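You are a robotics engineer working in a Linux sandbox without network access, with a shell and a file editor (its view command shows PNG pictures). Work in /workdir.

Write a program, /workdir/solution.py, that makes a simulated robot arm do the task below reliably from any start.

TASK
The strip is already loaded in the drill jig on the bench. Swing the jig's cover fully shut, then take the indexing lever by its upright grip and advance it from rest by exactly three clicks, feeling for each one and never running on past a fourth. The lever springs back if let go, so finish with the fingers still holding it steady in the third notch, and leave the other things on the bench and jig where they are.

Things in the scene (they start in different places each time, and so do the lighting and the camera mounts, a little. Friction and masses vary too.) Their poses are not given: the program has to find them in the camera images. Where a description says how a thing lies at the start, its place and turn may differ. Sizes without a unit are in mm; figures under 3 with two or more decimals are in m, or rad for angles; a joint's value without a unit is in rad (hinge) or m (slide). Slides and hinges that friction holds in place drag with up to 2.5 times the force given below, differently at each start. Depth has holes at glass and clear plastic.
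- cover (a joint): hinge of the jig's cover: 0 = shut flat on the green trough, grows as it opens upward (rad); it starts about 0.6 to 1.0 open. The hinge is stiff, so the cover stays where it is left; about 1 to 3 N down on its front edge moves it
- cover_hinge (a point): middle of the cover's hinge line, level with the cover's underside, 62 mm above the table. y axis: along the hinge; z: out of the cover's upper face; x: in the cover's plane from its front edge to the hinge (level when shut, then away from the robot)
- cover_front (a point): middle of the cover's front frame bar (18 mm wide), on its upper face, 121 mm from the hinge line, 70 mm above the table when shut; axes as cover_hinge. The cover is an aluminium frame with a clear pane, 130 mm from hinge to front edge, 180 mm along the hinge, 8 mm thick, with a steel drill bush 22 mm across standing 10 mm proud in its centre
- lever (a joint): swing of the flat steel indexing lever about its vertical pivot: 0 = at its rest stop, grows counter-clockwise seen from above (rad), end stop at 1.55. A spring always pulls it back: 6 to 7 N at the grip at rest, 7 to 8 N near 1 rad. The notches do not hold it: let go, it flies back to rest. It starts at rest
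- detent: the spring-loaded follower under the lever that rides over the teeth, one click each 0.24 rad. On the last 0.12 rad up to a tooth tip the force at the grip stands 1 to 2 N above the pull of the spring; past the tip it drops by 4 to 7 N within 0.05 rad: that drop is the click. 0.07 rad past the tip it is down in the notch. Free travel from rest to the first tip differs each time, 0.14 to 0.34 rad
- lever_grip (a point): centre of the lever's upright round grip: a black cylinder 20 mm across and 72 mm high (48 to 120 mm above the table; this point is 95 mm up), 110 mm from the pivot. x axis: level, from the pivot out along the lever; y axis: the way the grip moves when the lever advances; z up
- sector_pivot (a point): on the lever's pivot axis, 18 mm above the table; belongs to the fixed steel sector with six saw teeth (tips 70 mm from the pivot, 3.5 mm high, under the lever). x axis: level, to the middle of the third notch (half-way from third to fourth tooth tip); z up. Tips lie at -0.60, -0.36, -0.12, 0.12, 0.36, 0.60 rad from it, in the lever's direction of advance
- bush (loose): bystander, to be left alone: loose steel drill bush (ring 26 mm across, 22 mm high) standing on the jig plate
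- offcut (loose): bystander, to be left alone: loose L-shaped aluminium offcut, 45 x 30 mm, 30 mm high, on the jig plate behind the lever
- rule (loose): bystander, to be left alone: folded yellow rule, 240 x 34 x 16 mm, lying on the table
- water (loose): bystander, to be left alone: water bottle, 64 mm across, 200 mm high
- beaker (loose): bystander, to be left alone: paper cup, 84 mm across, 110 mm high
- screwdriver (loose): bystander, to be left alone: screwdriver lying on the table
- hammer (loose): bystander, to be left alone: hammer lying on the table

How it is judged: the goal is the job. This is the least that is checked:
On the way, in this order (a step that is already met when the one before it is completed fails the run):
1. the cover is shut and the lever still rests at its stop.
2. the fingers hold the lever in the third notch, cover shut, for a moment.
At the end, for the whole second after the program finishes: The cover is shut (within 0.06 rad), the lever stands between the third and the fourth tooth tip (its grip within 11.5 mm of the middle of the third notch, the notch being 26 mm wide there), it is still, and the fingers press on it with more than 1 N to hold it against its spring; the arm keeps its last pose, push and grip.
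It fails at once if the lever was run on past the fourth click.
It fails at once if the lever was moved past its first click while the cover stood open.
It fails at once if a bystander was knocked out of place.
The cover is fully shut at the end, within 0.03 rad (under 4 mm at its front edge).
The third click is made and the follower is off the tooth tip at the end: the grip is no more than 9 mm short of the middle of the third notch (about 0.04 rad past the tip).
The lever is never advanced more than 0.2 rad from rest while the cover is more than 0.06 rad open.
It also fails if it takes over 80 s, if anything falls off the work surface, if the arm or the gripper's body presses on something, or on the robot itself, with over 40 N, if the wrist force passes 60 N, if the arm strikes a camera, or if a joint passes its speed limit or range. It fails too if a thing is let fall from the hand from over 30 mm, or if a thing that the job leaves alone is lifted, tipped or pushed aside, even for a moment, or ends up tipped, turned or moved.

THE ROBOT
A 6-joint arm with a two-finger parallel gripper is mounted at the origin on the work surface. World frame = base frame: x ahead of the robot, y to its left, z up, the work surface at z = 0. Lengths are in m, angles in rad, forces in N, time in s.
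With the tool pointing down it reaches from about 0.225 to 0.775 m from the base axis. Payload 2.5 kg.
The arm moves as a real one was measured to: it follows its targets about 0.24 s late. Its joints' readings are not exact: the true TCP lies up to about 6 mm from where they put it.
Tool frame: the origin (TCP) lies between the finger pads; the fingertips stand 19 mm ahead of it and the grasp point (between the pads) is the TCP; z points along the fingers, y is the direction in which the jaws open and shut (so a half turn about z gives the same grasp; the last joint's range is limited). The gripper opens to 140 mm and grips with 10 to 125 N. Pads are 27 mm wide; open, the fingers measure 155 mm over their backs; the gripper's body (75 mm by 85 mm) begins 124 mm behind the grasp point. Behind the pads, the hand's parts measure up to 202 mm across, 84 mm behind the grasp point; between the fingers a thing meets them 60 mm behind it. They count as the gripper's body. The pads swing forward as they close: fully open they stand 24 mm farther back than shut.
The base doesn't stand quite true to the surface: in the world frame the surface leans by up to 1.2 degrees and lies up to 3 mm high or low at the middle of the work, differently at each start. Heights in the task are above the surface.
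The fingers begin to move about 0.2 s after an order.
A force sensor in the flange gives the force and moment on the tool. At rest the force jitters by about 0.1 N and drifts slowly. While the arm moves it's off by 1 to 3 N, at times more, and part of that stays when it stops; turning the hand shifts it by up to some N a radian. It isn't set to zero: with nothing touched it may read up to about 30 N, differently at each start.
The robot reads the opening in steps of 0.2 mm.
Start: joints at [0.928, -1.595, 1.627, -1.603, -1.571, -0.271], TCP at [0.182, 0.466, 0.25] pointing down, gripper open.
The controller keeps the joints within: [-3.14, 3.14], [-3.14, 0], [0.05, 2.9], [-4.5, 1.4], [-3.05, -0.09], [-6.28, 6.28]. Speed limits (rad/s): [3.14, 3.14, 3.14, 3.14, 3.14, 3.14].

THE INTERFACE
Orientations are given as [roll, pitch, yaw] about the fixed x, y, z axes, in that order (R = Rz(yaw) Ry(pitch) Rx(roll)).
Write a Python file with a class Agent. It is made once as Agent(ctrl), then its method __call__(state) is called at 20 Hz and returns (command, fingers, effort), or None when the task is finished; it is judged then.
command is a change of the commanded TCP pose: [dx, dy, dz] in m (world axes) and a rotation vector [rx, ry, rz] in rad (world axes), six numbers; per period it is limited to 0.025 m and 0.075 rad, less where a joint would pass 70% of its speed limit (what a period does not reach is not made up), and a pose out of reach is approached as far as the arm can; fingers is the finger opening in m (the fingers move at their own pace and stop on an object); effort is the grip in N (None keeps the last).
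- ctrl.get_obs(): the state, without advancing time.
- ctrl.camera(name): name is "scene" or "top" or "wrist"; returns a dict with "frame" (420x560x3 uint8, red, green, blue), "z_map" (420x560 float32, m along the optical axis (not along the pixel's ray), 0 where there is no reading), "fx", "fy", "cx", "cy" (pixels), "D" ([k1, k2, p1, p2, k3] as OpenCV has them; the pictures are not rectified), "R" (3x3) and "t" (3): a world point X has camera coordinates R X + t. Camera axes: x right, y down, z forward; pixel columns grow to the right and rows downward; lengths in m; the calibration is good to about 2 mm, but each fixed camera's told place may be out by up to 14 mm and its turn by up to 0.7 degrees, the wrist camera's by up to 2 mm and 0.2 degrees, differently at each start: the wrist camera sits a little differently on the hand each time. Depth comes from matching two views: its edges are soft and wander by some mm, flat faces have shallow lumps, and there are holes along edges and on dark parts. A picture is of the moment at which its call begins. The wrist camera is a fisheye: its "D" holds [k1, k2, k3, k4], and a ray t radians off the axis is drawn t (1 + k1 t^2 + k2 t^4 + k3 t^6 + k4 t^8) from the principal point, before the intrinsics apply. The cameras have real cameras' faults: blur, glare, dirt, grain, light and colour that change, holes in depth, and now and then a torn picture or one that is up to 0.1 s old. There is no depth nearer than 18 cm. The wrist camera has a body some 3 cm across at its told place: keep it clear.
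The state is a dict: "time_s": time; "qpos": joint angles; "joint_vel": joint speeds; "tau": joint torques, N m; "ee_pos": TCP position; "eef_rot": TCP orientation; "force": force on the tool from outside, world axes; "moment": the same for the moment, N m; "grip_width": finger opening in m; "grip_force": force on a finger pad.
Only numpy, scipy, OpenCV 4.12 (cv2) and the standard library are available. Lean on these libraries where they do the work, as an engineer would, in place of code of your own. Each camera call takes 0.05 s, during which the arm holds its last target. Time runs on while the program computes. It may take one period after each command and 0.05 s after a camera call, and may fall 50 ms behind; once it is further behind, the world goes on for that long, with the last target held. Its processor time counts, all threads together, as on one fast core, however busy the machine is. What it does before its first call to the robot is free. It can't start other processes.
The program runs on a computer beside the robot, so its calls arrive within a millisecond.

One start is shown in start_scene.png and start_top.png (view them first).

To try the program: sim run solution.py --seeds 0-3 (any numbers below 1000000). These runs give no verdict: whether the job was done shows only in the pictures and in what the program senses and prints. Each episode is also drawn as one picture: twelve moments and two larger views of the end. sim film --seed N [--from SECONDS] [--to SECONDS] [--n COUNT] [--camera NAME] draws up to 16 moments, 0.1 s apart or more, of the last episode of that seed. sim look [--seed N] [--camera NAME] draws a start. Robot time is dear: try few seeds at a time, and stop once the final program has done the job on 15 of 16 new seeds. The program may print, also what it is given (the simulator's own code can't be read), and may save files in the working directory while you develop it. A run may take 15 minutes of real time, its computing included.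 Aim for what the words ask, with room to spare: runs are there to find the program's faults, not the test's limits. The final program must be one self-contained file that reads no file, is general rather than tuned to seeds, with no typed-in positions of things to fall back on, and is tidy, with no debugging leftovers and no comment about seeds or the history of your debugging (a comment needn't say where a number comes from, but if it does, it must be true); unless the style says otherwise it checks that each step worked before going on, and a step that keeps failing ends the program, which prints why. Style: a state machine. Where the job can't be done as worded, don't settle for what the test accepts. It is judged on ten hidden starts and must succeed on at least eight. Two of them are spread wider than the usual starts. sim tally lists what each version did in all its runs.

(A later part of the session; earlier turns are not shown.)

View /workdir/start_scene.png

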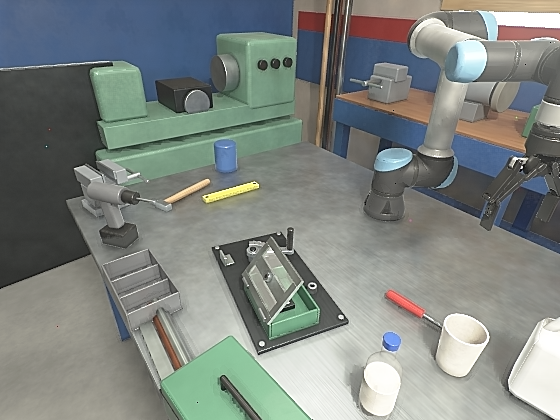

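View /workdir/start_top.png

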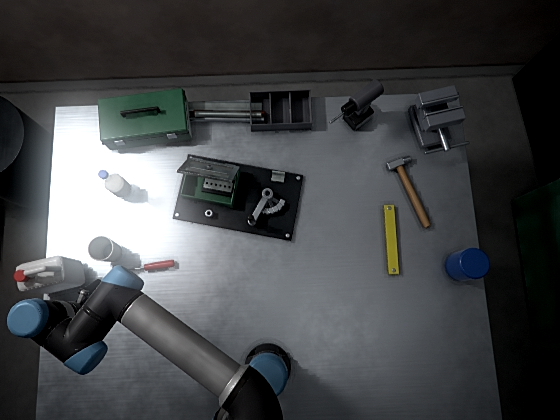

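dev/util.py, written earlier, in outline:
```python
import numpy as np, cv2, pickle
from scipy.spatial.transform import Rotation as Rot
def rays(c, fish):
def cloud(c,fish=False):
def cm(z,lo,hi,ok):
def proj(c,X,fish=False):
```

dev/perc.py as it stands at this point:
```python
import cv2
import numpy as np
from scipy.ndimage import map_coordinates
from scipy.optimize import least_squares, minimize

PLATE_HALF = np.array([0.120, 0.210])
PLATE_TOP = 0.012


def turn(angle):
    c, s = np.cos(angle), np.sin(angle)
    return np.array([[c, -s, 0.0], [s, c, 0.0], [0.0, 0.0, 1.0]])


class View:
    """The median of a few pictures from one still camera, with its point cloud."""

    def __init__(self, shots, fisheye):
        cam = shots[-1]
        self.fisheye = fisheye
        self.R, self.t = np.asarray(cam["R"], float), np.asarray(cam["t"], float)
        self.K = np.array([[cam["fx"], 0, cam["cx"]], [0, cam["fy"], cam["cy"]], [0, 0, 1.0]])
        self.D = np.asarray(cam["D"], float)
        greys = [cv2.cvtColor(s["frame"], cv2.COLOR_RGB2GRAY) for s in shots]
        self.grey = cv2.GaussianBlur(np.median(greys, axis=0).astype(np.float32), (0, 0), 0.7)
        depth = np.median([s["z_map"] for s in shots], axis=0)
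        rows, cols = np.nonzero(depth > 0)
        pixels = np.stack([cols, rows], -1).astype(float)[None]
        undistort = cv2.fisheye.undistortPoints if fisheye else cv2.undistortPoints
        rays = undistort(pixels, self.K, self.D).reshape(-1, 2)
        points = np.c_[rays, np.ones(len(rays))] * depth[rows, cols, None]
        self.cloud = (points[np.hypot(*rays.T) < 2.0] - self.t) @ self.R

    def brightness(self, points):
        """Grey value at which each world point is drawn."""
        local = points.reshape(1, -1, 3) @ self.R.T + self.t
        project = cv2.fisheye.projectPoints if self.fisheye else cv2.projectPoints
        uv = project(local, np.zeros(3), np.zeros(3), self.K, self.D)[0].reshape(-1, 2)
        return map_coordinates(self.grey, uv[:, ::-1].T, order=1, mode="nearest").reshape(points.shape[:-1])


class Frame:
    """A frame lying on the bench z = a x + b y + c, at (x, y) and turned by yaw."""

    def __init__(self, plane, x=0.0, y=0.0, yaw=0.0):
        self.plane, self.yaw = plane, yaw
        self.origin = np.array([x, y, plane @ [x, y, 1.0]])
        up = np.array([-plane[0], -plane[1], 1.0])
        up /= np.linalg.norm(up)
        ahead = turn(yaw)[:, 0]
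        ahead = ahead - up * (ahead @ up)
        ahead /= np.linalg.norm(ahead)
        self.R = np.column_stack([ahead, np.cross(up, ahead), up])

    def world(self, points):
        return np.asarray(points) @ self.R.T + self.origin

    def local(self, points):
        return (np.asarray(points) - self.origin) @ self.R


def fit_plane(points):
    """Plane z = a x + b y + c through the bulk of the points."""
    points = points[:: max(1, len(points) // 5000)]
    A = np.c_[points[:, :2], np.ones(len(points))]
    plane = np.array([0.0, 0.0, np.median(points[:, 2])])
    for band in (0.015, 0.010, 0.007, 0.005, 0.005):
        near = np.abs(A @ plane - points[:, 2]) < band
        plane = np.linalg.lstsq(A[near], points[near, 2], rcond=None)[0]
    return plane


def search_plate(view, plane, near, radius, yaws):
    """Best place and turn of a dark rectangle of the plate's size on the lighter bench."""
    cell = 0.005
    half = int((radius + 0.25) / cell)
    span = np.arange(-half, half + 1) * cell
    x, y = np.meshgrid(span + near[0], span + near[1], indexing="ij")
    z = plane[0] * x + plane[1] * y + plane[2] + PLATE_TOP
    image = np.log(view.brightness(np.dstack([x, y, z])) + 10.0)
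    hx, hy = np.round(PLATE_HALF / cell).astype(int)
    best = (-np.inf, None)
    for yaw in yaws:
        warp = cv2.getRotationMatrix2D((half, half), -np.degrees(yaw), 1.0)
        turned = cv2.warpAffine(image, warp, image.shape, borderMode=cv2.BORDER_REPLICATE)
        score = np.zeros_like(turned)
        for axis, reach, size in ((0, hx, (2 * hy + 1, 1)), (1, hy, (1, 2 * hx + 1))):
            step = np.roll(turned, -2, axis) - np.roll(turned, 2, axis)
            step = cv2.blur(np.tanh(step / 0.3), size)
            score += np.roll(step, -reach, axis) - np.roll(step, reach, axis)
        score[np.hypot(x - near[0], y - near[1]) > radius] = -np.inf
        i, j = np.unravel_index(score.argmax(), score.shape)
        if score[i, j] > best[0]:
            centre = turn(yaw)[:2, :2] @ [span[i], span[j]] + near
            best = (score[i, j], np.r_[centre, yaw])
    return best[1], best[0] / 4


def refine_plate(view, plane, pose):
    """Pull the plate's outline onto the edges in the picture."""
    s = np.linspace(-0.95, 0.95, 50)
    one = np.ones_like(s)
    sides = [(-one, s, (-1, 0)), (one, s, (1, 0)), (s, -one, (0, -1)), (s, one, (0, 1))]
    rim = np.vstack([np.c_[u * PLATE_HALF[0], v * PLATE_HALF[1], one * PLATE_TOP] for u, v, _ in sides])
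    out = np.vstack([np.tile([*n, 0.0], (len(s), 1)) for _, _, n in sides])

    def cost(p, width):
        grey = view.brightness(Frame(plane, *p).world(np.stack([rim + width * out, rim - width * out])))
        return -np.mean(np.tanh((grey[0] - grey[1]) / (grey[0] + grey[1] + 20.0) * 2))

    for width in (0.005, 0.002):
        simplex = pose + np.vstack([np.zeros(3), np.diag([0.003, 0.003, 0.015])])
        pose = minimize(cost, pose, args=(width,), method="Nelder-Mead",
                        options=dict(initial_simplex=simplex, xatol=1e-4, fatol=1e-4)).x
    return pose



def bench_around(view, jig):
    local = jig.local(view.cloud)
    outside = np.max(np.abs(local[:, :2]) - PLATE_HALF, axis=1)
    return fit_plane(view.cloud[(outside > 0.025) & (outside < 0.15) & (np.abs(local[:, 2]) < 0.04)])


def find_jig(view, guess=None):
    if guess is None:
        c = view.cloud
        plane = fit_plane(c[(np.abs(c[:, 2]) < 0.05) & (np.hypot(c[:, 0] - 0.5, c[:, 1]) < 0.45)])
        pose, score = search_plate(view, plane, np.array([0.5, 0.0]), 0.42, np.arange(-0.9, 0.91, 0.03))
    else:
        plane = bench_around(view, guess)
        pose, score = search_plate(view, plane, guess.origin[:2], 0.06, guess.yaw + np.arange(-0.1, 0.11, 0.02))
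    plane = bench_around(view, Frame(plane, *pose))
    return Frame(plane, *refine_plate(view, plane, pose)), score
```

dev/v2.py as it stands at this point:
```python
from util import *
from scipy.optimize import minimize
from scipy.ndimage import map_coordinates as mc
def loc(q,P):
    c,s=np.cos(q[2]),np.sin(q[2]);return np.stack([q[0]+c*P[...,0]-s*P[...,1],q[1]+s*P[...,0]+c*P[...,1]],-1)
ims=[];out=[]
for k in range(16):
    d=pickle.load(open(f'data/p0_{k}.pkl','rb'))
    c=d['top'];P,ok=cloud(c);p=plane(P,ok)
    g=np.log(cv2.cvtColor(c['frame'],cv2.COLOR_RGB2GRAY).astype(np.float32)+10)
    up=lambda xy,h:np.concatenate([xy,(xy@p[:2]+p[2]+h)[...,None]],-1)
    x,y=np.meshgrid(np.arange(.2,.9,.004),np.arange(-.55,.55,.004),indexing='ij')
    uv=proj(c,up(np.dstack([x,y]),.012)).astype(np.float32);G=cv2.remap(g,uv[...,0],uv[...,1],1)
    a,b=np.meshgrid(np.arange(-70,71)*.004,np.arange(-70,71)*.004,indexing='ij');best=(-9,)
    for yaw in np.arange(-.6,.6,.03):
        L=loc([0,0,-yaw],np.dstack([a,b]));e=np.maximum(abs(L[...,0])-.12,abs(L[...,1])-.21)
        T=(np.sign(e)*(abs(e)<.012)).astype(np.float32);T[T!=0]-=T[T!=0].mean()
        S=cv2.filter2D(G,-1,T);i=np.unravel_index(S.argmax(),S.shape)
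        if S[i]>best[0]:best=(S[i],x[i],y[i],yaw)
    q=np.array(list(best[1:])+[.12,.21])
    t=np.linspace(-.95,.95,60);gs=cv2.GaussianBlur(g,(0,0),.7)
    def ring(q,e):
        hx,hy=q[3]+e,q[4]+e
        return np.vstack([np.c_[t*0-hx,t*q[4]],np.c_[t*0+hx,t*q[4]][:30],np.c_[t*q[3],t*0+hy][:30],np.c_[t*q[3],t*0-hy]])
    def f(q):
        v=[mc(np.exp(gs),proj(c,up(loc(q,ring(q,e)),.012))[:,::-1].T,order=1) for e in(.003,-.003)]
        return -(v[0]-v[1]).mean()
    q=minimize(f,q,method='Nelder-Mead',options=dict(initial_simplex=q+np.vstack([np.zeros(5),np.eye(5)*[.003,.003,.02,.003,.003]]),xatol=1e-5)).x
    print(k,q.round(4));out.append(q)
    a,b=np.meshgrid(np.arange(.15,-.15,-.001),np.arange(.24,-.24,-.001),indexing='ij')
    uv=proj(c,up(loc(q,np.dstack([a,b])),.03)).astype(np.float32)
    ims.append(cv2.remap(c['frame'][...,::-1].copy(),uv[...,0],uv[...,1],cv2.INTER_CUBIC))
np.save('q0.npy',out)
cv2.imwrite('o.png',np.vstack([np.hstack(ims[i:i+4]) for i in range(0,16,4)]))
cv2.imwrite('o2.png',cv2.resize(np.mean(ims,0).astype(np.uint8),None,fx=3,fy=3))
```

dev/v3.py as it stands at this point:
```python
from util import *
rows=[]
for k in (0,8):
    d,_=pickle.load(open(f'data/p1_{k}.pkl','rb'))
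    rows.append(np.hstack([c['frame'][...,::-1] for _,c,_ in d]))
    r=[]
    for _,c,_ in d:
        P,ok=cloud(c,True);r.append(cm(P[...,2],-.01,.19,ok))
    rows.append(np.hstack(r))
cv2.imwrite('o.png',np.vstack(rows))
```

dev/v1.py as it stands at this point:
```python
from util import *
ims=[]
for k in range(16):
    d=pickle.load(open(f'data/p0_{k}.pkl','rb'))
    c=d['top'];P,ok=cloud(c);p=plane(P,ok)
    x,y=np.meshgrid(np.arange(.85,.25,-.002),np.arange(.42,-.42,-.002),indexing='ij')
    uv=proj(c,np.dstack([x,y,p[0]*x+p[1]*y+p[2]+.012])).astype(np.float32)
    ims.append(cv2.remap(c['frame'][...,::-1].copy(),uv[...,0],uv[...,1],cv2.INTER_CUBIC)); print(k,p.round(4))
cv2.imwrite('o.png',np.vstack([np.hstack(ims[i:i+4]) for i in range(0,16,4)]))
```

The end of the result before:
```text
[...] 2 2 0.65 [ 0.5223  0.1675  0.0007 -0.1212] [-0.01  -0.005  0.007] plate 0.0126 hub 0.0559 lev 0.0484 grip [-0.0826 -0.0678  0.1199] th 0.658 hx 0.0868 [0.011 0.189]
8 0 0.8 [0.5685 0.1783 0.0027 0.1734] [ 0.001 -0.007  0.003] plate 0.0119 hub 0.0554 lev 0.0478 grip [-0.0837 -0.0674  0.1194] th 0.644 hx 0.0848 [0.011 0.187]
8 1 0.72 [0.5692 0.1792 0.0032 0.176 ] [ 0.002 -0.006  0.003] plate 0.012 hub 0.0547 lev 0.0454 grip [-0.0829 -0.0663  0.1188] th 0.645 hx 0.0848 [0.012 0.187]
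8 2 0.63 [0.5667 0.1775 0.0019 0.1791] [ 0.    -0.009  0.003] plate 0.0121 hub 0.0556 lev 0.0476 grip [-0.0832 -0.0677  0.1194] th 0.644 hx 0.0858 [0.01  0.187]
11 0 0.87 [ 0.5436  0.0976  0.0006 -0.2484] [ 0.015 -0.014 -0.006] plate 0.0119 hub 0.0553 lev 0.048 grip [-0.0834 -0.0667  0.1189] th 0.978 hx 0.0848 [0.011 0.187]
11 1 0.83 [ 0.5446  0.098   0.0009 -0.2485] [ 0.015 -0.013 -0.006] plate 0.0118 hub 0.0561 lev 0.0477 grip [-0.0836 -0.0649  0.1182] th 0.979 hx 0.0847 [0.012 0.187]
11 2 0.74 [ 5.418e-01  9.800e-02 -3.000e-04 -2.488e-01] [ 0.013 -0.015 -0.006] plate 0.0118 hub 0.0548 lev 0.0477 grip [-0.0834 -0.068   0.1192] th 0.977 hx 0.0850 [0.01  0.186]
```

```bash
cd /workdir; cat > solution.py <<'E'
"""Shut the drill jig's cover, then advance its indexing lever by three felt clicks and hold it.

The top camera finds the jig's plate roughly, the wrist camera measures cover and lever, and the
flange's force sensor tells when the cover is seated and when the follower drops off each tooth.
"""
from enum import Enum, auto

import cv2
import numpy as np
from scipy.ndimage import map_coordinates
from scipy.optimize import minimize
from scipy.spatial.transform import Rotation

PERIOD = 0.05
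TIME_LIMIT = 78.0
MAX_TRIES = 3

# The jig's shape, in its own frame: origin on the bench under the middle of the plate,
# x from the cover's front edge to its hinge, y along the hinge, z up.
PLATE_HALF = np.array([0.120, 0.210])
PLATE_TOP = 0.012
HINGE = np.array([0.085, 0.100, 0.062])
COVER_LENGTH, COVER_HALF_WIDTH, COVER_THICKNESS = 0.130, 0.090, 0.008
PIVOT = np.array([0.025, -0.100, 0.0])
LEVER_REST = -0.30
LEVER_TOP, LEVER_HALF_WIDTH = 0.048, 0.012
HUB_TOP, HUB_RADIUS = 0.052, 0.019
GRIP_REACH, GRIP_HEIGHT, GRIP_TOP, GRIP_WIDTH = 0.110, 0.095, 0.120, 0.020
TOOTH_PITCH = 0.24
FIRST_TIP = (0.14, 0.34)
CLICKS = 3

# The hand, and how it works.
FINGERTIP, PAD_HALF_WIDTH = 0.019, 0.0135
HAND_DOWN = np.diag([1.0, -1.0, -1.0])
TRAVEL_HEIGHT = 0.29
PUSH_RADIUS = 0.119
SHUT_ANGLE = 0.02
SEAT_FORCE = 12.0
JAM_FORCE = 25.0
APPROACH_OPENING = 0.055
GRIP_EFFORT = 40.0
LEVER_SPEED = 0.07
CLICK_DROP = 2.5


class StepFailed(Exception):
    """A step did not work; `retry` is the state from which to try again, if any."""

    def __init__(self, why, retry=None):
        super().__init__(why)
        self.retry = retry


def turn(angle):
    return Rotation.from_euler("z", angle).as_matrix()


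# ---------------------------------------------------------------------------------- seeing

class View:
    """The median of a few pictures from one still camera, with its point cloud."""

    def __init__(self, shots, fisheye):
        cam = shots[-1]
        self.model = cv2.fisheye if fisheye else cv2
        self.R, self.t, self.D = (np.asarray(cam[key], float) for key in "RtD")
        self.K = np.array([[cam["fx"], 0, cam["cx"]], [0, cam["fy"], cam["cy"]], [0, 0, 1.0]])
        greys = [cv2.cvtColor(shot["frame"], cv2.COLOR_RGB2GRAY) for shot in shots]
        self.grey = cv2.GaussianBlur(np.median(greys, axis=0).astype(np.float32), (0, 0), 0.7)
        depth = np.median([shot["z_map"] for shot in shots], axis=0)
        rows, cols = np.nonzero(depth > 0)
        if len(rows) < 1000:
            raise StepFailed("the camera gives no depth")
        pixels = np.stack([cols, rows], -1).astype(float)[None]
        rays = self.model.undistortPoints(pixels, self.K, self.D).reshape(-1, 2)
        points = np.c_[rays, np.ones(len(rays))] * depth[rows, cols, None]
        self.cloud = (points[np.hypot(*rays.T) < 2.0] - self.t) @ self.R

    def brightness(self, points):
        """The grey value with which each world point is drawn."""
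        local = points.reshape(1, -1, 3) @ self.R.T + self.t
        uv = self.model.projectPoints(local, np.zeros(3), np.zeros(3), self.K, self.D)[0]
        grey = map_coordinates(self.grey, uv.reshape(-1, 2).T[::-1], order=1, mode="nearest")
        return grey.reshape(points.shape[:-1])


class Frame:
    """A frame lying on the bench z = a x + b y + c, at (x, y) and turned by yaw."""

    def __init__(self, plane, x, y, yaw):
        self.plane, self.pose = plane, np.array([x, y, yaw])
        self.origin = np.array([x, y, plane @ [x, y, 1.0]])
        lean = Rotation.from_rotvec([plane[1], -plane[0], 0.0])
        self.R = lean.as_matrix() @ turn(yaw)

    def world(self, points):
        return np.asarray(points) @ self.R.T + self.origin

    def local(self, points):
        return (np.asarray(points) - self.origin) @ self.R

    def hand(self, angle=0.0):
        """The hand pointing down at the bench, its jaws opening along y turned by `angle`."""
        return Rotation.from_matrix(self.R @ turn(angle) @ HAND_DOWN)


def fit_plane(points):
    """The plane z = a x + b y + c through the bulk of the points."""
    if len(points) < 300:
        raise StepFailed("too little of the bench is seen")
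    points = points[::max(1, len(points) // 5000)]
    design = np.c_[points[:, :2], np.ones(len(points))]
    plane = np.array([0.0, 0.0, np.median(points[:, 2])])
    for band in (0.015, 0.010, 0.007, 0.005, 0.005):
        near = np.abs(design @ plane - points[:, 2]) < band
        plane = np.linalg.lstsq(design[near], points[near, 2], rcond=None)[0]
    return plane


def bench_around(view, jig):
    """The plane of the bench just outside the jig's plate."""
    local = jig.local(view.cloud)
    outside = np.max(np.abs(local[:, :2]) - PLATE_HALF, axis=1)
    return fit_plane(view.cloud[(outside > 0.025) & (outside < 0.15) & (np.abs(local[:, 2]) < 0.04)])


def search_plate(view, plane, centre, radius, yaws):
    """Place and turn of the best dark rectangle of the plate's size, and its score (at most 1)."""
    cell = 0.005
    half = int((radius + np.hypot(*PLATE_HALF)) / cell) + 3
    span = np.arange(-half, half + 1) * cell
    dx, dy = np.meshgrid(span, span, indexing="ij")
    ground = Frame(plane, *centre, 0.0).world(np.dstack([dx, dy, np.full_like(dx, PLATE_TOP)]))
    image = np.log(view.brightness(ground) + 10.0)
    too_far = np.hypot(dx, dy) > radius
    hx, hy = np.round(PLATE_HALF / cell).astype(int)
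    best_pose, best_score = None, -np.inf
    for yaw in yaws:
        warp = cv2.getRotationMatrix2D((half, half), -np.degrees(yaw), 1.0)
        turned = cv2.warpAffine(image, warp, image.shape, borderMode=cv2.BORDER_REPLICATE)
        score = np.zeros_like(turned)
        for axis, reach, side in ((0, hx, (2 * hy + 1, 1)), (1, hy, (1, 2 * hx + 1))):
            step = np.roll(turned, -2, axis) - np.roll(turned, 2, axis)
            step = cv2.blur(np.tanh(step / 0.3), side)
            score += (np.roll(step, -reach, axis) - np.roll(step, reach, axis)) / 4
        score[too_far] = -np.inf
        i, j = np.unravel_index(score.argmax(), score.shape)
        if score[i, j] > best_score:
            place = centre + turn(yaw)[:2, :2] @ [span[i], span[j]]
            best_pose, best_score = np.r_[place, yaw], score[i, j]
    return best_pose, best_score


def fit_outline(view, start, rim, to_light):
    """Move the frame `start` until the points `rim` lie on edges that brighten along `to_light`."""
    def cost(pose, width):
        sides = np.stack([rim + width * to_light, rim - width * to_light])
        light, dark = view.brightness(Frame(start.plane, *pose).world(sides))
        return -np.mean(np.tanh(2 * (light - dark) / (light + dark + 20.0)))

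    pose = start.pose
    for width in (0.005, 0.002):
        simplex = pose + np.vstack([np.zeros(3), np.diag([0.002, 0.002, 0.015])])
        pose = minimize(cost, pose, args=(width,), method="Nelder-Mead",
                        options=dict(initial_simplex=simplex, xatol=1e-4, fatol=1e-4)).x
    return Frame(start.plane, *pose)


def find_jig(view, guess=None):
    """The jig's frame, sought near `guess` or else everywhere in front of the robot."""
    if guess is None:
        centre, radius, yaws = np.array([0.5, 0.0]), 0.42, np.arange(-0.9, 0.91, 0.03)
        near = np.hypot(*(view.cloud[:, :2] - centre).T) < radius
        plane = fit_plane(view.cloud[near & (np.abs(view.cloud[:, 2]) < 0.05)])
    else:
        centre, radius, yaws = guess.pose[:2], 0.06, guess.pose[2] + np.arange(-0.1, 0.11, 0.02)
        plane = bench_around(view, guess)
    pose, score = search_plate(view, plane, centre, radius, yaws)
    if score < 0.4:
        raise StepFailed("the jig's plate is not seen")
    normals = np.repeat([[-1.0, 0.0], [1.0, 0.0], [0.0, -1.0], [0.0, 1.0]], 50, axis=0)
    along = np.tile(np.linspace(-0.95, 0.95, 50), 4)[:, None] * normals[:, ::-1]
    rim = np.c_[(normals + along) * PLATE_HALF, np.full(len(normals), PLATE_TOP)]
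    start = Frame(bench_around(view, Frame(plane, *pose)), *pose)
    return fit_outline(view, start, rim, np.c_[normals, np.zeros(len(normals))])


def cover_angle(view, jig):
    """How far the cover stands open, from the depth of its frame's upper face."""
    x, y, z = (jig.local(view.cloud) - HINGE).T
    radius = np.hypot(x, z)
    keep = (np.abs(y) < COVER_HALF_WIDTH) & (radius > 0.05) & (radius < COVER_LENGTH) & (z > 0.002)
    radius = radius[keep]
    angles = np.arctan2(z[keep], -x[keep]) - np.arcsin(COVER_THICKNESS / radius)
    trials = np.arange(-0.05, 1.6, 0.01)
    on_face = np.abs(angles - trials[:, None]) * radius < 0.003
    face = on_face[on_face.sum(axis=1).argmax()]
    if face.sum() < 150:
        raise StepFailed("the cover is not seen")
    return float(np.median(angles[face]))


def find_lever(view, jig):
    """The frame under the lever's pivot whose -x axis runs out along the resting lever."""
    arc = np.linspace(-2.3, 2.3, 40)
    hub_out = np.c_[np.cos(arc), np.sin(arc), np.zeros_like(arc)]
    bar_out = np.repeat([[0.0, 1.0, 0.0], [0.0, -1.0, 0.0]], 25, axis=0)
    bar_axis = np.tile(np.linspace([-0.025, 0, LEVER_TOP], [-0.09, 0, LEVER_TOP], 25), (2, 1))
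    rim = np.vstack([hub_out * HUB_RADIUS + [0, 0, HUB_TOP], bar_axis + bar_out * LEVER_HALF_WIDTH])
    start = Frame(jig.plane, *jig.world(PIVOT)[:2], jig.pose[2] + LEVER_REST)
    lever = fit_outline(view, start, rim, -np.vstack([hub_out, bar_out]))
    shift = lever.pose - start.pose
    if np.hypot(*shift[:2]) > 0.008 or abs(shift[2]) > 0.08:
        raise StepFailed("the lever is not seen resting on the jig")
    return lever


# --------------------------------------------------------------------------------- feeling

class ClickCounter:
    """Finds the tooth tips in the pull of the lever, fed as (angle, force) while it advances."""

    def __init__(self):
        self.angles, self.pulls, self.tips = [], [], []

    def feed(self, angle, pull):
        self.angles.append(angle)
        self.pulls.append(pull)
        angles, pulls = np.array(self.angles), np.array(self.pulls)
        earliest = self.tips[-1] + TOOTH_PITCH / 2 if self.tips else 0.05
        recent = np.flatnonzero(angles > max(angle - 0.06, earliest))
        if len(recent) < 5:
            return
        crest = np.percentile(pulls[recent], 80)
        if crest - pulls[-2:].max() > CLICK_DROP:
            self.tips.append(angles[recent[pulls[recent] > crest - 1.0][-1]])

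    def tip(self, number):
        """Where the tip of this number (the first is 1) lies, going by all the clicks so far."""
        first = np.array(self.tips) - TOOTH_PITCH * np.arange(len(self.tips))
        return float(np.median(first)) + TOOTH_PITCH * (number - 1)


# ---------------------------------------------------------------------------------- moving

class Arm:
    """Keeps the commanded pose. Its motions are generators of one command a period."""

    def __init__(self, state):
        self.state = state
        self.pos = np.array(state["ee_pos"], float)
        self.rot = self.orientation()
        self.opening, self.effort = float(state["grip_width"]), GRIP_EFFORT
        self.force_zero = np.zeros(3)

    def orientation(self):
        return Rotation.from_euler("xyz", self.state["eef_rot"])

    def force(self):
        """The outside force in world axes. The sensor's offset turns with the hand."""
        return self.state["force"] - self.orientation().apply(self.force_zero)

    def step(self, pos, rot):
        change = np.r_[pos - self.pos, (rot * self.rot.inv()).as_rotvec()]
        self.pos, self.rot = np.array(pos), rot
        return change, self.opening, self.effort

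    def wait(self, seconds):
        for _ in range(round(seconds / PERIOD)):
            yield self.step(self.pos, self.rot)

    def zero_force(self):
        readings = []
        for command in self.wait(0.3):
            yield command
            readings.append(self.orientation().inv().apply(self.state["force"]))
        self.force_zero = np.mean(readings, axis=0)

    def move(self, pos, rot=None, speed=0.2, max_force=JAM_FORCE, settle=0.5):
        """A smooth straight move. On meeting more than `max_force` it backs off and fails."""
        start_pos, start_rot = self.pos, self.rot
        path = pos - start_pos
        spin = np.zeros(3) if rot is None else (rot * start_rot.inv()).as_rotvec()
        seconds = max(np.linalg.norm(path) / speed, np.linalg.norm(spin) / 0.6, 0.4)
        for s in np.linspace(0.0, 1.0, int(seconds / PERIOD) + 2)[1:]:
            if np.linalg.norm(self.force()) > max_force:
                back = -0.01 * path / max(np.linalg.norm(path), 1e-6)
                yield from self.stop(back)
                raise StepFailed("the hand met something on its way")
            s = s * s * (3 - 2 * s)
            yield self.step(start_pos + s * path, Rotation.from_rotvec(s * spin) * start_rot)
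        yield from self.wait(settle)

    def stop(self, offset=0.0):
        """Call the target back to where the arm is, plus `offset`."""
        goal = self.state["ee_pos"] + offset
        for pos in np.linspace(self.pos, goal, int(np.linalg.norm(goal - self.pos) / 0.015) + 2)[1:]:
            yield self.step(pos, self.rot)
        yield from self.wait(0.4)


# --------------------------------------------------------------------------- state machine

class State(Enum):
    FIND_JIG = auto()
    SURVEY = auto()
    SHUT_COVER = auto()
    CHECK_COVER = auto()
    FIND_LEVER = auto()
    GRASP = auto()
    ADVANCE = auto()
    HOLD = auto()
    RETURN_LEVER = auto()
    DONE = auto()


class Agent:
    """Each state is a generator of commands that returns the next state or raises StepFailed."""

    def __init__(self, ctrl):
        self.ctrl = ctrl
        self.arm = Arm(ctrl.get_obs())
        self.jig = self.lever = self.cover = None
        self.rest = self.swing = self.reach = None
        self.state = State.FIND_JIG
        self.machine = self.run()

    def __call__(self, state):
        self.arm.state = state
        if state["time_s"] > TIME_LIMIT:
            print(f"Gave up in {self.state.name}: out of time.")
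            return None
        return next(self.machine, None)

    def run(self):
        # state: (what it does, where to go on when it fails)
        table = {
            State.FIND_JIG: (self.find_jig, State.FIND_JIG),
            State.SURVEY: (self.survey, State.SURVEY),
            State.SHUT_COVER: (self.shut_cover, State.SURVEY),
            State.CHECK_COVER: (self.check_cover, State.SURVEY),
            State.FIND_LEVER: (self.find_lever, State.FIND_LEVER),
            State.GRASP: (self.grasp, State.FIND_LEVER),
            State.ADVANCE: (self.advance, State.RETURN_LEVER),
            State.HOLD: (self.hold, State.RETURN_LEVER),
            State.RETURN_LEVER: (self.return_lever, State.RETURN_LEVER),
        }
        self.failures = dict.fromkeys(table, 0)
        while self.state is not State.DONE:
            action, recovery = table[self.state]
            try:
                self.state = yield from action()
            except StepFailed as why:
                self.failures[self.state] += 1
                if self.failures[self.state] >= MAX_TRIES:
                    print(f"Gave up in {self.state.name}: {why}.")
                    return
                print(f"{self.state.name} failed: {why}; trying again.")
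                self.state = recovery

    def look(self, camera):
        return View([self.ctrl.camera(camera) for _ in range(3)], fisheye=camera == "wrist")

    def rise(self, height):
        """Straight up to at least `height` above the bench."""
        short = height - self.jig.local(self.arm.pos)[2]
        if short > 0.001:
            yield from self.arm.move(self.arm.pos + [0, 0, short], speed=0.1, max_force=np.inf, settle=0)

    def find_jig(self):
        yield from self.arm.zero_force()
        self.jig = find_jig(self.look("top"))
        return State.SURVEY

    def survey(self):
        yield from self.rise(TRAVEL_HEIGHT)
        self.arm.opening = 0.0
        yield from self.arm.move(self.jig.world([-0.07, 0.05, 0.26]), self.jig.hand(), settle=0.7)
        view = self.look("wrist")
        self.jig = find_jig(view, self.jig)
        self.cover = cover_angle(view, self.jig)
        print(f"The cover stands {self.cover:.2f} rad open.")
        return State.SHUT_COVER

    def push_pose(self, angle):
        """The TCP's place when the shut fingertips' near edge lies on the cover's front bar."""
        c, s = np.cos(angle), np.sin(angle)
        touch = HINGE + PUSH_RADIUS * np.array([-c, 0, s]) + COVER_THICKNESS * np.array([s, 0, c])
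        return self.jig.world(touch + [PAD_HALF_WIDTH, 0, FINGERTIP])

    def shut_cover(self):
        arm = self.arm
        angle = self.cover + 0.15
        start = self.push_pose(angle)
        yield from arm.move(np.r_[start[:2], arm.pos[2]], self.jig.hand(), speed=0.12, settle=0)
        yield from arm.move(start, speed=0.08)
        yield from arm.zero_force()
        while True:
            force = arm.force()
            if angle < 0.1 and force[2] > SEAT_FORCE:
                yield from arm.stop()
                return State.CHECK_COVER
            if np.linalg.norm(force) > JAM_FORCE:
                yield from arm.stop([0, 0, 0.005])
                raise StepFailed("the cover jams")
            if angle < -0.1:
                raise StepFailed("the fingertips do not feel the cover seat")
            angle -= PERIOD * np.clip(1.2 * (angle - 0.05), 0.03, 0.25)
            yield arm.step(self.push_pose(angle), arm.rot)

    def check_cover(self):
        yield from self.rise(0.15)
        yield from self.arm.move(self.jig.world([-0.06, 0.08, 0.18]), speed=0.1)
        self.cover = cover_angle(self.look("wrist"), self.jig)
        if self.cover > SHUT_ANGLE:
            raise StepFailed(f"the cover is still {self.cover:.3f} rad open")
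        print(f"The cover is shut ({self.cover:.3f} rad).")
        return State.FIND_LEVER

    def find_lever(self):
        self.arm.opening = APPROACH_OPENING
        yield from self.rise(0.17)
        above = PIVOT + turn(LEVER_REST) @ [-GRIP_REACH, 0, 0.17]
        yield from self.arm.move(self.jig.world(above), self.jig.hand(LEVER_REST), speed=0.15, settle=0.7)
        view = self.look("wrist")
        self.jig = find_jig(view, self.jig)
        self.lever = find_lever(view, self.jig)
        return State.GRASP

    def grip_pose(self):
        """The hand's pose on the lever's grip, at the commanded swing and reach."""
        place = turn(self.swing) @ [-self.reach, 0, GRIP_HEIGHT]
        return self.lever.world(place), self.lever.hand(self.swing)

    def lever_angle(self):
        x, y, _ = self.lever.local(self.arm.state["ee_pos"])
        return float(np.arctan2(-y, -x))

    def lever_force(self):
        """The force on the hand: (outward along the lever, back towards its rest stop)."""
        force = self.arm.force() @ self.lever.R @ turn(self.lever_angle())
        return -force[0], force[1]

    def follow_lever(self, rate):
        """One period's command: swing at `rate`, giving way to any force along the lever."""
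        outward, _ = self.lever_force()
        self.reach += PERIOD * np.clip(0.0004 * (outward - np.clip(outward, -2, 2)), -0.003, 0.003)
        self.swing += PERIOD * rate
        return self.arm.step(*self.grip_pose())

    def check_grip(self):
        state = self.arm.state
        if abs(state["grip_width"] - GRIP_WIDTH) > 0.006 or state["grip_force"] < 5.0:
            raise StepFailed("the fingers do not hold the lever's grip")

    def grasp(self):
        arm = self.arm
        self.swing, self.reach = 0.0, GRIP_REACH
        yield from arm.zero_force()
        yield from arm.move(*self.grip_pose(), speed=0.05, max_force=10.0)
        yield from arm.zero_force()
        arm.opening = 0.0
        for _ in range(round(1.5 / PERIOD)):
            _, pull = self.lever_force()
            yield self.follow_lever(0.005 * max(-pull - 1.0, 0.0))
        self.check_grip()
        return State.ADVANCE

    def advance(self):
        clicks = ClickCounter()
        while len(clicks.tips) < CLICKS:
            angle, (outward, pull) = self.lever_angle(), self.lever_force()
            self.check_grip()
            if np.hypot(outward, pull) > JAM_FORCE:
                raise StepFailed("the lever jams")
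            clicks.feed(angle, pull)
            due = clicks.tip(len(clicks.tips) + 1) if clicks.tips else FIRST_TIP[1]
            if angle > due + 0.1:
                raise StepFailed(f"click {len(clicks.tips) + 1} was not felt")
            yield self.follow_lever(LEVER_SPEED)
        print("Clicks felt at " + ", ".join(f"{tip:.3f}" for tip in clicks.tips) + " rad.")
        notch = clicks.tip(CLICKS) + TOOTH_PITCH / 2
        while self.swing < notch - 1e-4:
            yield self.follow_lever(min(LEVER_SPEED, (notch - self.swing) / PERIOD))
        return State.HOLD

    def hold(self):
        yield from self.arm.wait(1.5)
        self.check_grip()
        _, pull = self.lever_force()
        if pull < 2.0:
            raise StepFailed("the lever's spring is not felt")
        print(f"Holding the lever in the third notch at {self.lever_angle():.3f} rad against {pull:.1f} N.")
        return State.DONE

    def return_lever(self):
        while self.swing > 0.0:
            yield self.follow_lever(-0.2)
        self.arm.opening = APPROACH_OPENING
        yield from self.arm.wait(1.0)
        return State.FIND_LEVER
E
cat > dev/wrap_tail.py <<'E'


import pickle as _pk, glob as _gl
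_Agent = Agent
class Agent(_Agent):
    def __init__(s, ctrl):
        super().__init__(ctrl); s.log=[]; s.views=[]
    def look(s, camera):
        shots=[s.ctrl.camera(camera) for _ in range(3)]
        s.views.append((s.state.name, s.arm.state, shots))
        return View(shots, fisheye=camera=="wrist")
    def __call__(s, st):
        r=super().__call__(st)
        e=dict(st); e.update(state=s.state.name, F=s.arm.force(), cmd=s.arm.pos.copy(), swing=s.swing, reach=s.reach)
        if s.jig is not None: e['loc']=s.jig.local(st['ee_pos'])
        if s.lever is not None: e.update(ang=s.lever_angle(), lf=s.lever_force())
        s.log.append(e)
        if r is None:
            s.views.append(('END',st,[s.ctrl.camera('wrist') for _ in range(3)]))
            k=len(_gl.glob('/workdir/dev/data/r_*'))
            _pk.dump(dict(log=s.log,views=s.views,jig=(s.jig.plane,*s.jig.pose),lever=None if s.lever is None else (s.lever.plane,*s.lever.pose)),open('/workdir/dev/data/r_%03d.pkl'%k,'wb'))
            print('log',k)
        return r
E
cat > dev/go.sh <<'E'
cd /workdir; cat solution.py dev/wrap_tail.py > dev/logged.py; sim run dev/logged.py --seeds $1
E
cd dev; cat > v6.py <<'E'
import sys; sys.path.insert(0,'..')
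from solution import *
import pickle,time
for k in (0,1,2,8,11):
  d,_=pickle.load(open(f'data/p1_{k}.pkl','rb'))
  G=find_jig(View([pickle.load(open(f'data/p0_{k}.pkl','rb'))['top']],False))
  for j,(st,c,c2) in enumerate(d):
    t=time.time();V=View([c],True);J=find_jig(V,G);a=cover_angle(V,J)
    try: L=find_lever(V,J); print(k,j,J.pose.round(4),round(a,3),J.local(L.origin).round(4),round(L.pose[2]-J.pose[2],3),round(time.time()-t,2))
    except StepFailed as e: print(e)
E
python3 v6.py
```

```text
0 0 [ 0.5541 -0.0809 -0.2556] 0.819 [ 0.0195 -0.0994  0.    ] -0.302 0.04
0 1 [ 0.5554 -0.0807 -0.2549] 0.816 [ 0.0195 -0.0992  0.    ] -0.296 0.04
0 2 [ 0.5525 -0.0808 -0.2549] 0.82 [ 0.0198 -0.0991  0.    ] -0.306 0.04
1 0 [ 0.6092 -0.0865 -0.2114] 0.709 [ 0.0193 -0.0993  0.    ] -0.301 0.04
1 1 [ 0.6105 -0.0855 -0.2129] 0.708 [ 0.0193 -0.0996  0.    ] -0.298 0.04
1 2 [ 0.6073 -0.0864 -0.2128] 0.71 [ 0.0196 -0.0997  0.    ] -0.307 0.04
2 0 [ 0.5229  0.1677 -0.1228] 0.673 [ 0.0222 -0.0995 -0.    ] -0.29 0.04
2 1 [ 0.5237  0.1675 -0.1147] 0.675 [ 0.0214 -0.0988 -0.    ] -0.286 0.04
2 2 [ 0.5223  0.1676 -0.1212] 0.672 [ 0.0214 -0.0993 -0.    ] -0.293 0.04
8 0 [0.5685 0.1783 0.1734] 0.643 [ 0.0206 -0.0993 -0.    ] -0.293 0.04
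8 1 [0.5692 0.1791 0.176 ] 0.644 [ 0.0204 -0.099  -0.    ] -0.293 0.04
8 2 [0.5667 0.1775 0.1791] 0.65 [ 0.0204 -0.0996 -0.    ] -0.303 0.04
11 0 [ 0.5436  0.0976 -0.2483] 0.977 [ 0.0199 -0.0987 -0.    ] -0.299 0.04
11 1 [ 0.5447  0.098  -0.2485] 0.976 [ 0.0201 -0.0984 -0.    ] -0.297 0.04
11 2 [ 0.5418  0.098  -0.2485] 0.978 [ 0.0196 -0.0997 -0.    ] -0.31 0.04
```

```bash
cd /workdir; sed -i 's/PIVOT = np.array(\[0.025/PIVOT = np.array([0.020/' solution.py; bash dev/go.sh 0-0
cat > dev/plot.py <<'E'
import numpy as np, cv2, pickle, sys
def panel(x,ys,title,w=900,h=330,yl=None):
    im=np.full((h,w,3),255,np.uint8);x=np.array(x);ys=[np.array(y) for y in ys]
    if len(x)<2: return im
    lo,hi=yl or (min(y.min() for y in ys),max(y.max() for y in ys));x0,x1=x.min(),x.max()
    X=lambda v:(40+(v-x0)/(x1-x0+1e-9)*(w-50));Y=lambda v:(h-20-(v-lo)/(hi-lo+1e-9)*(h-40))
    def ticks(a,b):
        s=10**np.floor(np.log10((b-a+1e-9)/4));s*=[m for m in(1,2,5,10) if (b-a)/(s*m)<13][0];return np.arange(np.ceil(a/s)*s,b,s)
    for v in ticks(lo,hi): cv2.line(im,(40,int(Y(v))),(w,int(Y(v))),(220,)*3);cv2.putText(im,'%g'%round(v,4),(0,int(Y(v))),0,.4,0)
    for v in ticks(x0,x1): cv2.line(im,(int(X(v)),0),(int(X(v)),h-20),(220,)*3);cv2.putText(im,'%g'%round(v,4),(int(X(v)),h-5),0,.4,0)
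    for y,c in zip(ys,[(0,0,220),(0,160,0),(220,0,0),(0,0,0),(200,0,200)]): cv2.polylines(im,[np.c_[X(x),Y(y)].astype(np.int32)],False,c,1,cv2.LINE_AA)
    cv2.putText(im,title,(50,14),0,.5,0);return im
if __name__=='__main__':
  rows=[]
  for k in sys.argv[1:]:
    L=pickle.load(open('data/r_%03d.pkl'%int(k),'rb'))['log']
    S=lambda *n:[e for e in L if e['state'] in n]
    c=S('SHUT_COVER','CHECK_COVER');g=S('GRASP');a=S('ADVANCE','HOLD','RETURN_LEVER')
    rows.append(np.hstack([panel([e['time_s'] for e in c],list(np.array([e['F'] for e in c]).T)+[[(e['loc'][2]-.089)*100 for e in c]],k+' cover F xyz, z cm',w=600),
      panel([e['time_s'] for e in g],[[e['lf'][0] for e in g],[e['lf'][1] for e in g],[e['F'][2] for e in g],[e['grip_width']*100 for e in g],[e['grip_force']/10 for e in g]],'grasp out,pull,z,width,gf',w=500),
      panel([e['ang'] for e in a],[[e['lf'][0] for e in a],[e['lf'][1] for e in a],[e['F'][2] for e in a],[(e['reach']-.11)*1000 for e in a]],'out,pull,z,reach',w=850)]))
  cv2.imwrite('o.png',np.vstack(rows))
E
cd dev; python3 plot.py 0
```

View /workdir/dev/o.png

```text
seed 0: ran (39.0 s, 0.15 s of it while the program computed)
  peaks (forces smoothed over 0.04 s; joint_speed as a share of its limit): {'wrist_N': 14.63, 'joint_speed': 0.23}
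  printed:
    The cover stands 0.82 rad open.
    The cover is shut (0.010 rad).
    Clicks felt at 0.274, 0.523, 0.768 rad.
    Holding the lever in the third notch at 0.878 rad against 3.8 N.
    log 0
seed 0 drawn, picture: /workdir/pics/film_22_0.png
1 run
```

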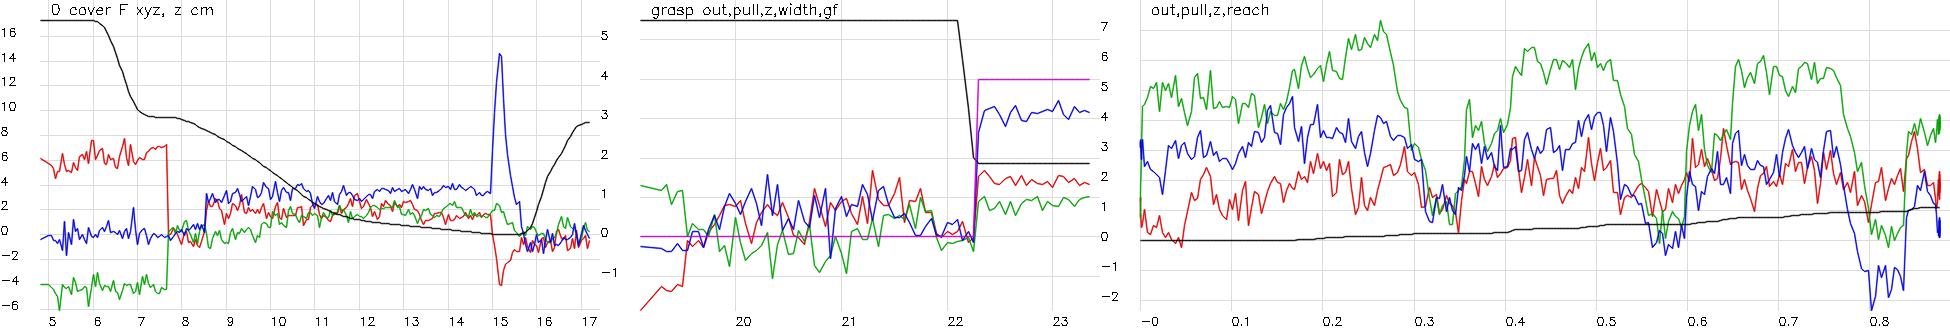

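View /workdir/pics/film_22_0.png

```bash
cd /workdir/dev; cat > v7.py <<'E'
from util import *
from plot import panel
rows=[]
for k in (0,1,2,8,11):
    _,L=pickle.load(open(f'data/p1_{k}.pkl','rb'))
    F=np.array([Rot.from_euler('xyz',s['eef_rot']).inv().apply(s['force']) for s in L]);F-=F[:5].mean(0)
    y=np.array([s['eef_rot'][2] for s in L]);t=[s['time_s'] for s in L]
    rows.append(np.hstack([panel(t,list(F.T)+[y],str(k),h=260),panel(y,F.T,'vs yaw',h=260,w=700)]))
cv2.imwrite('o.png',np.vstack(rows))
E
python3 v7.py
```

View /workdir/dev/o.png

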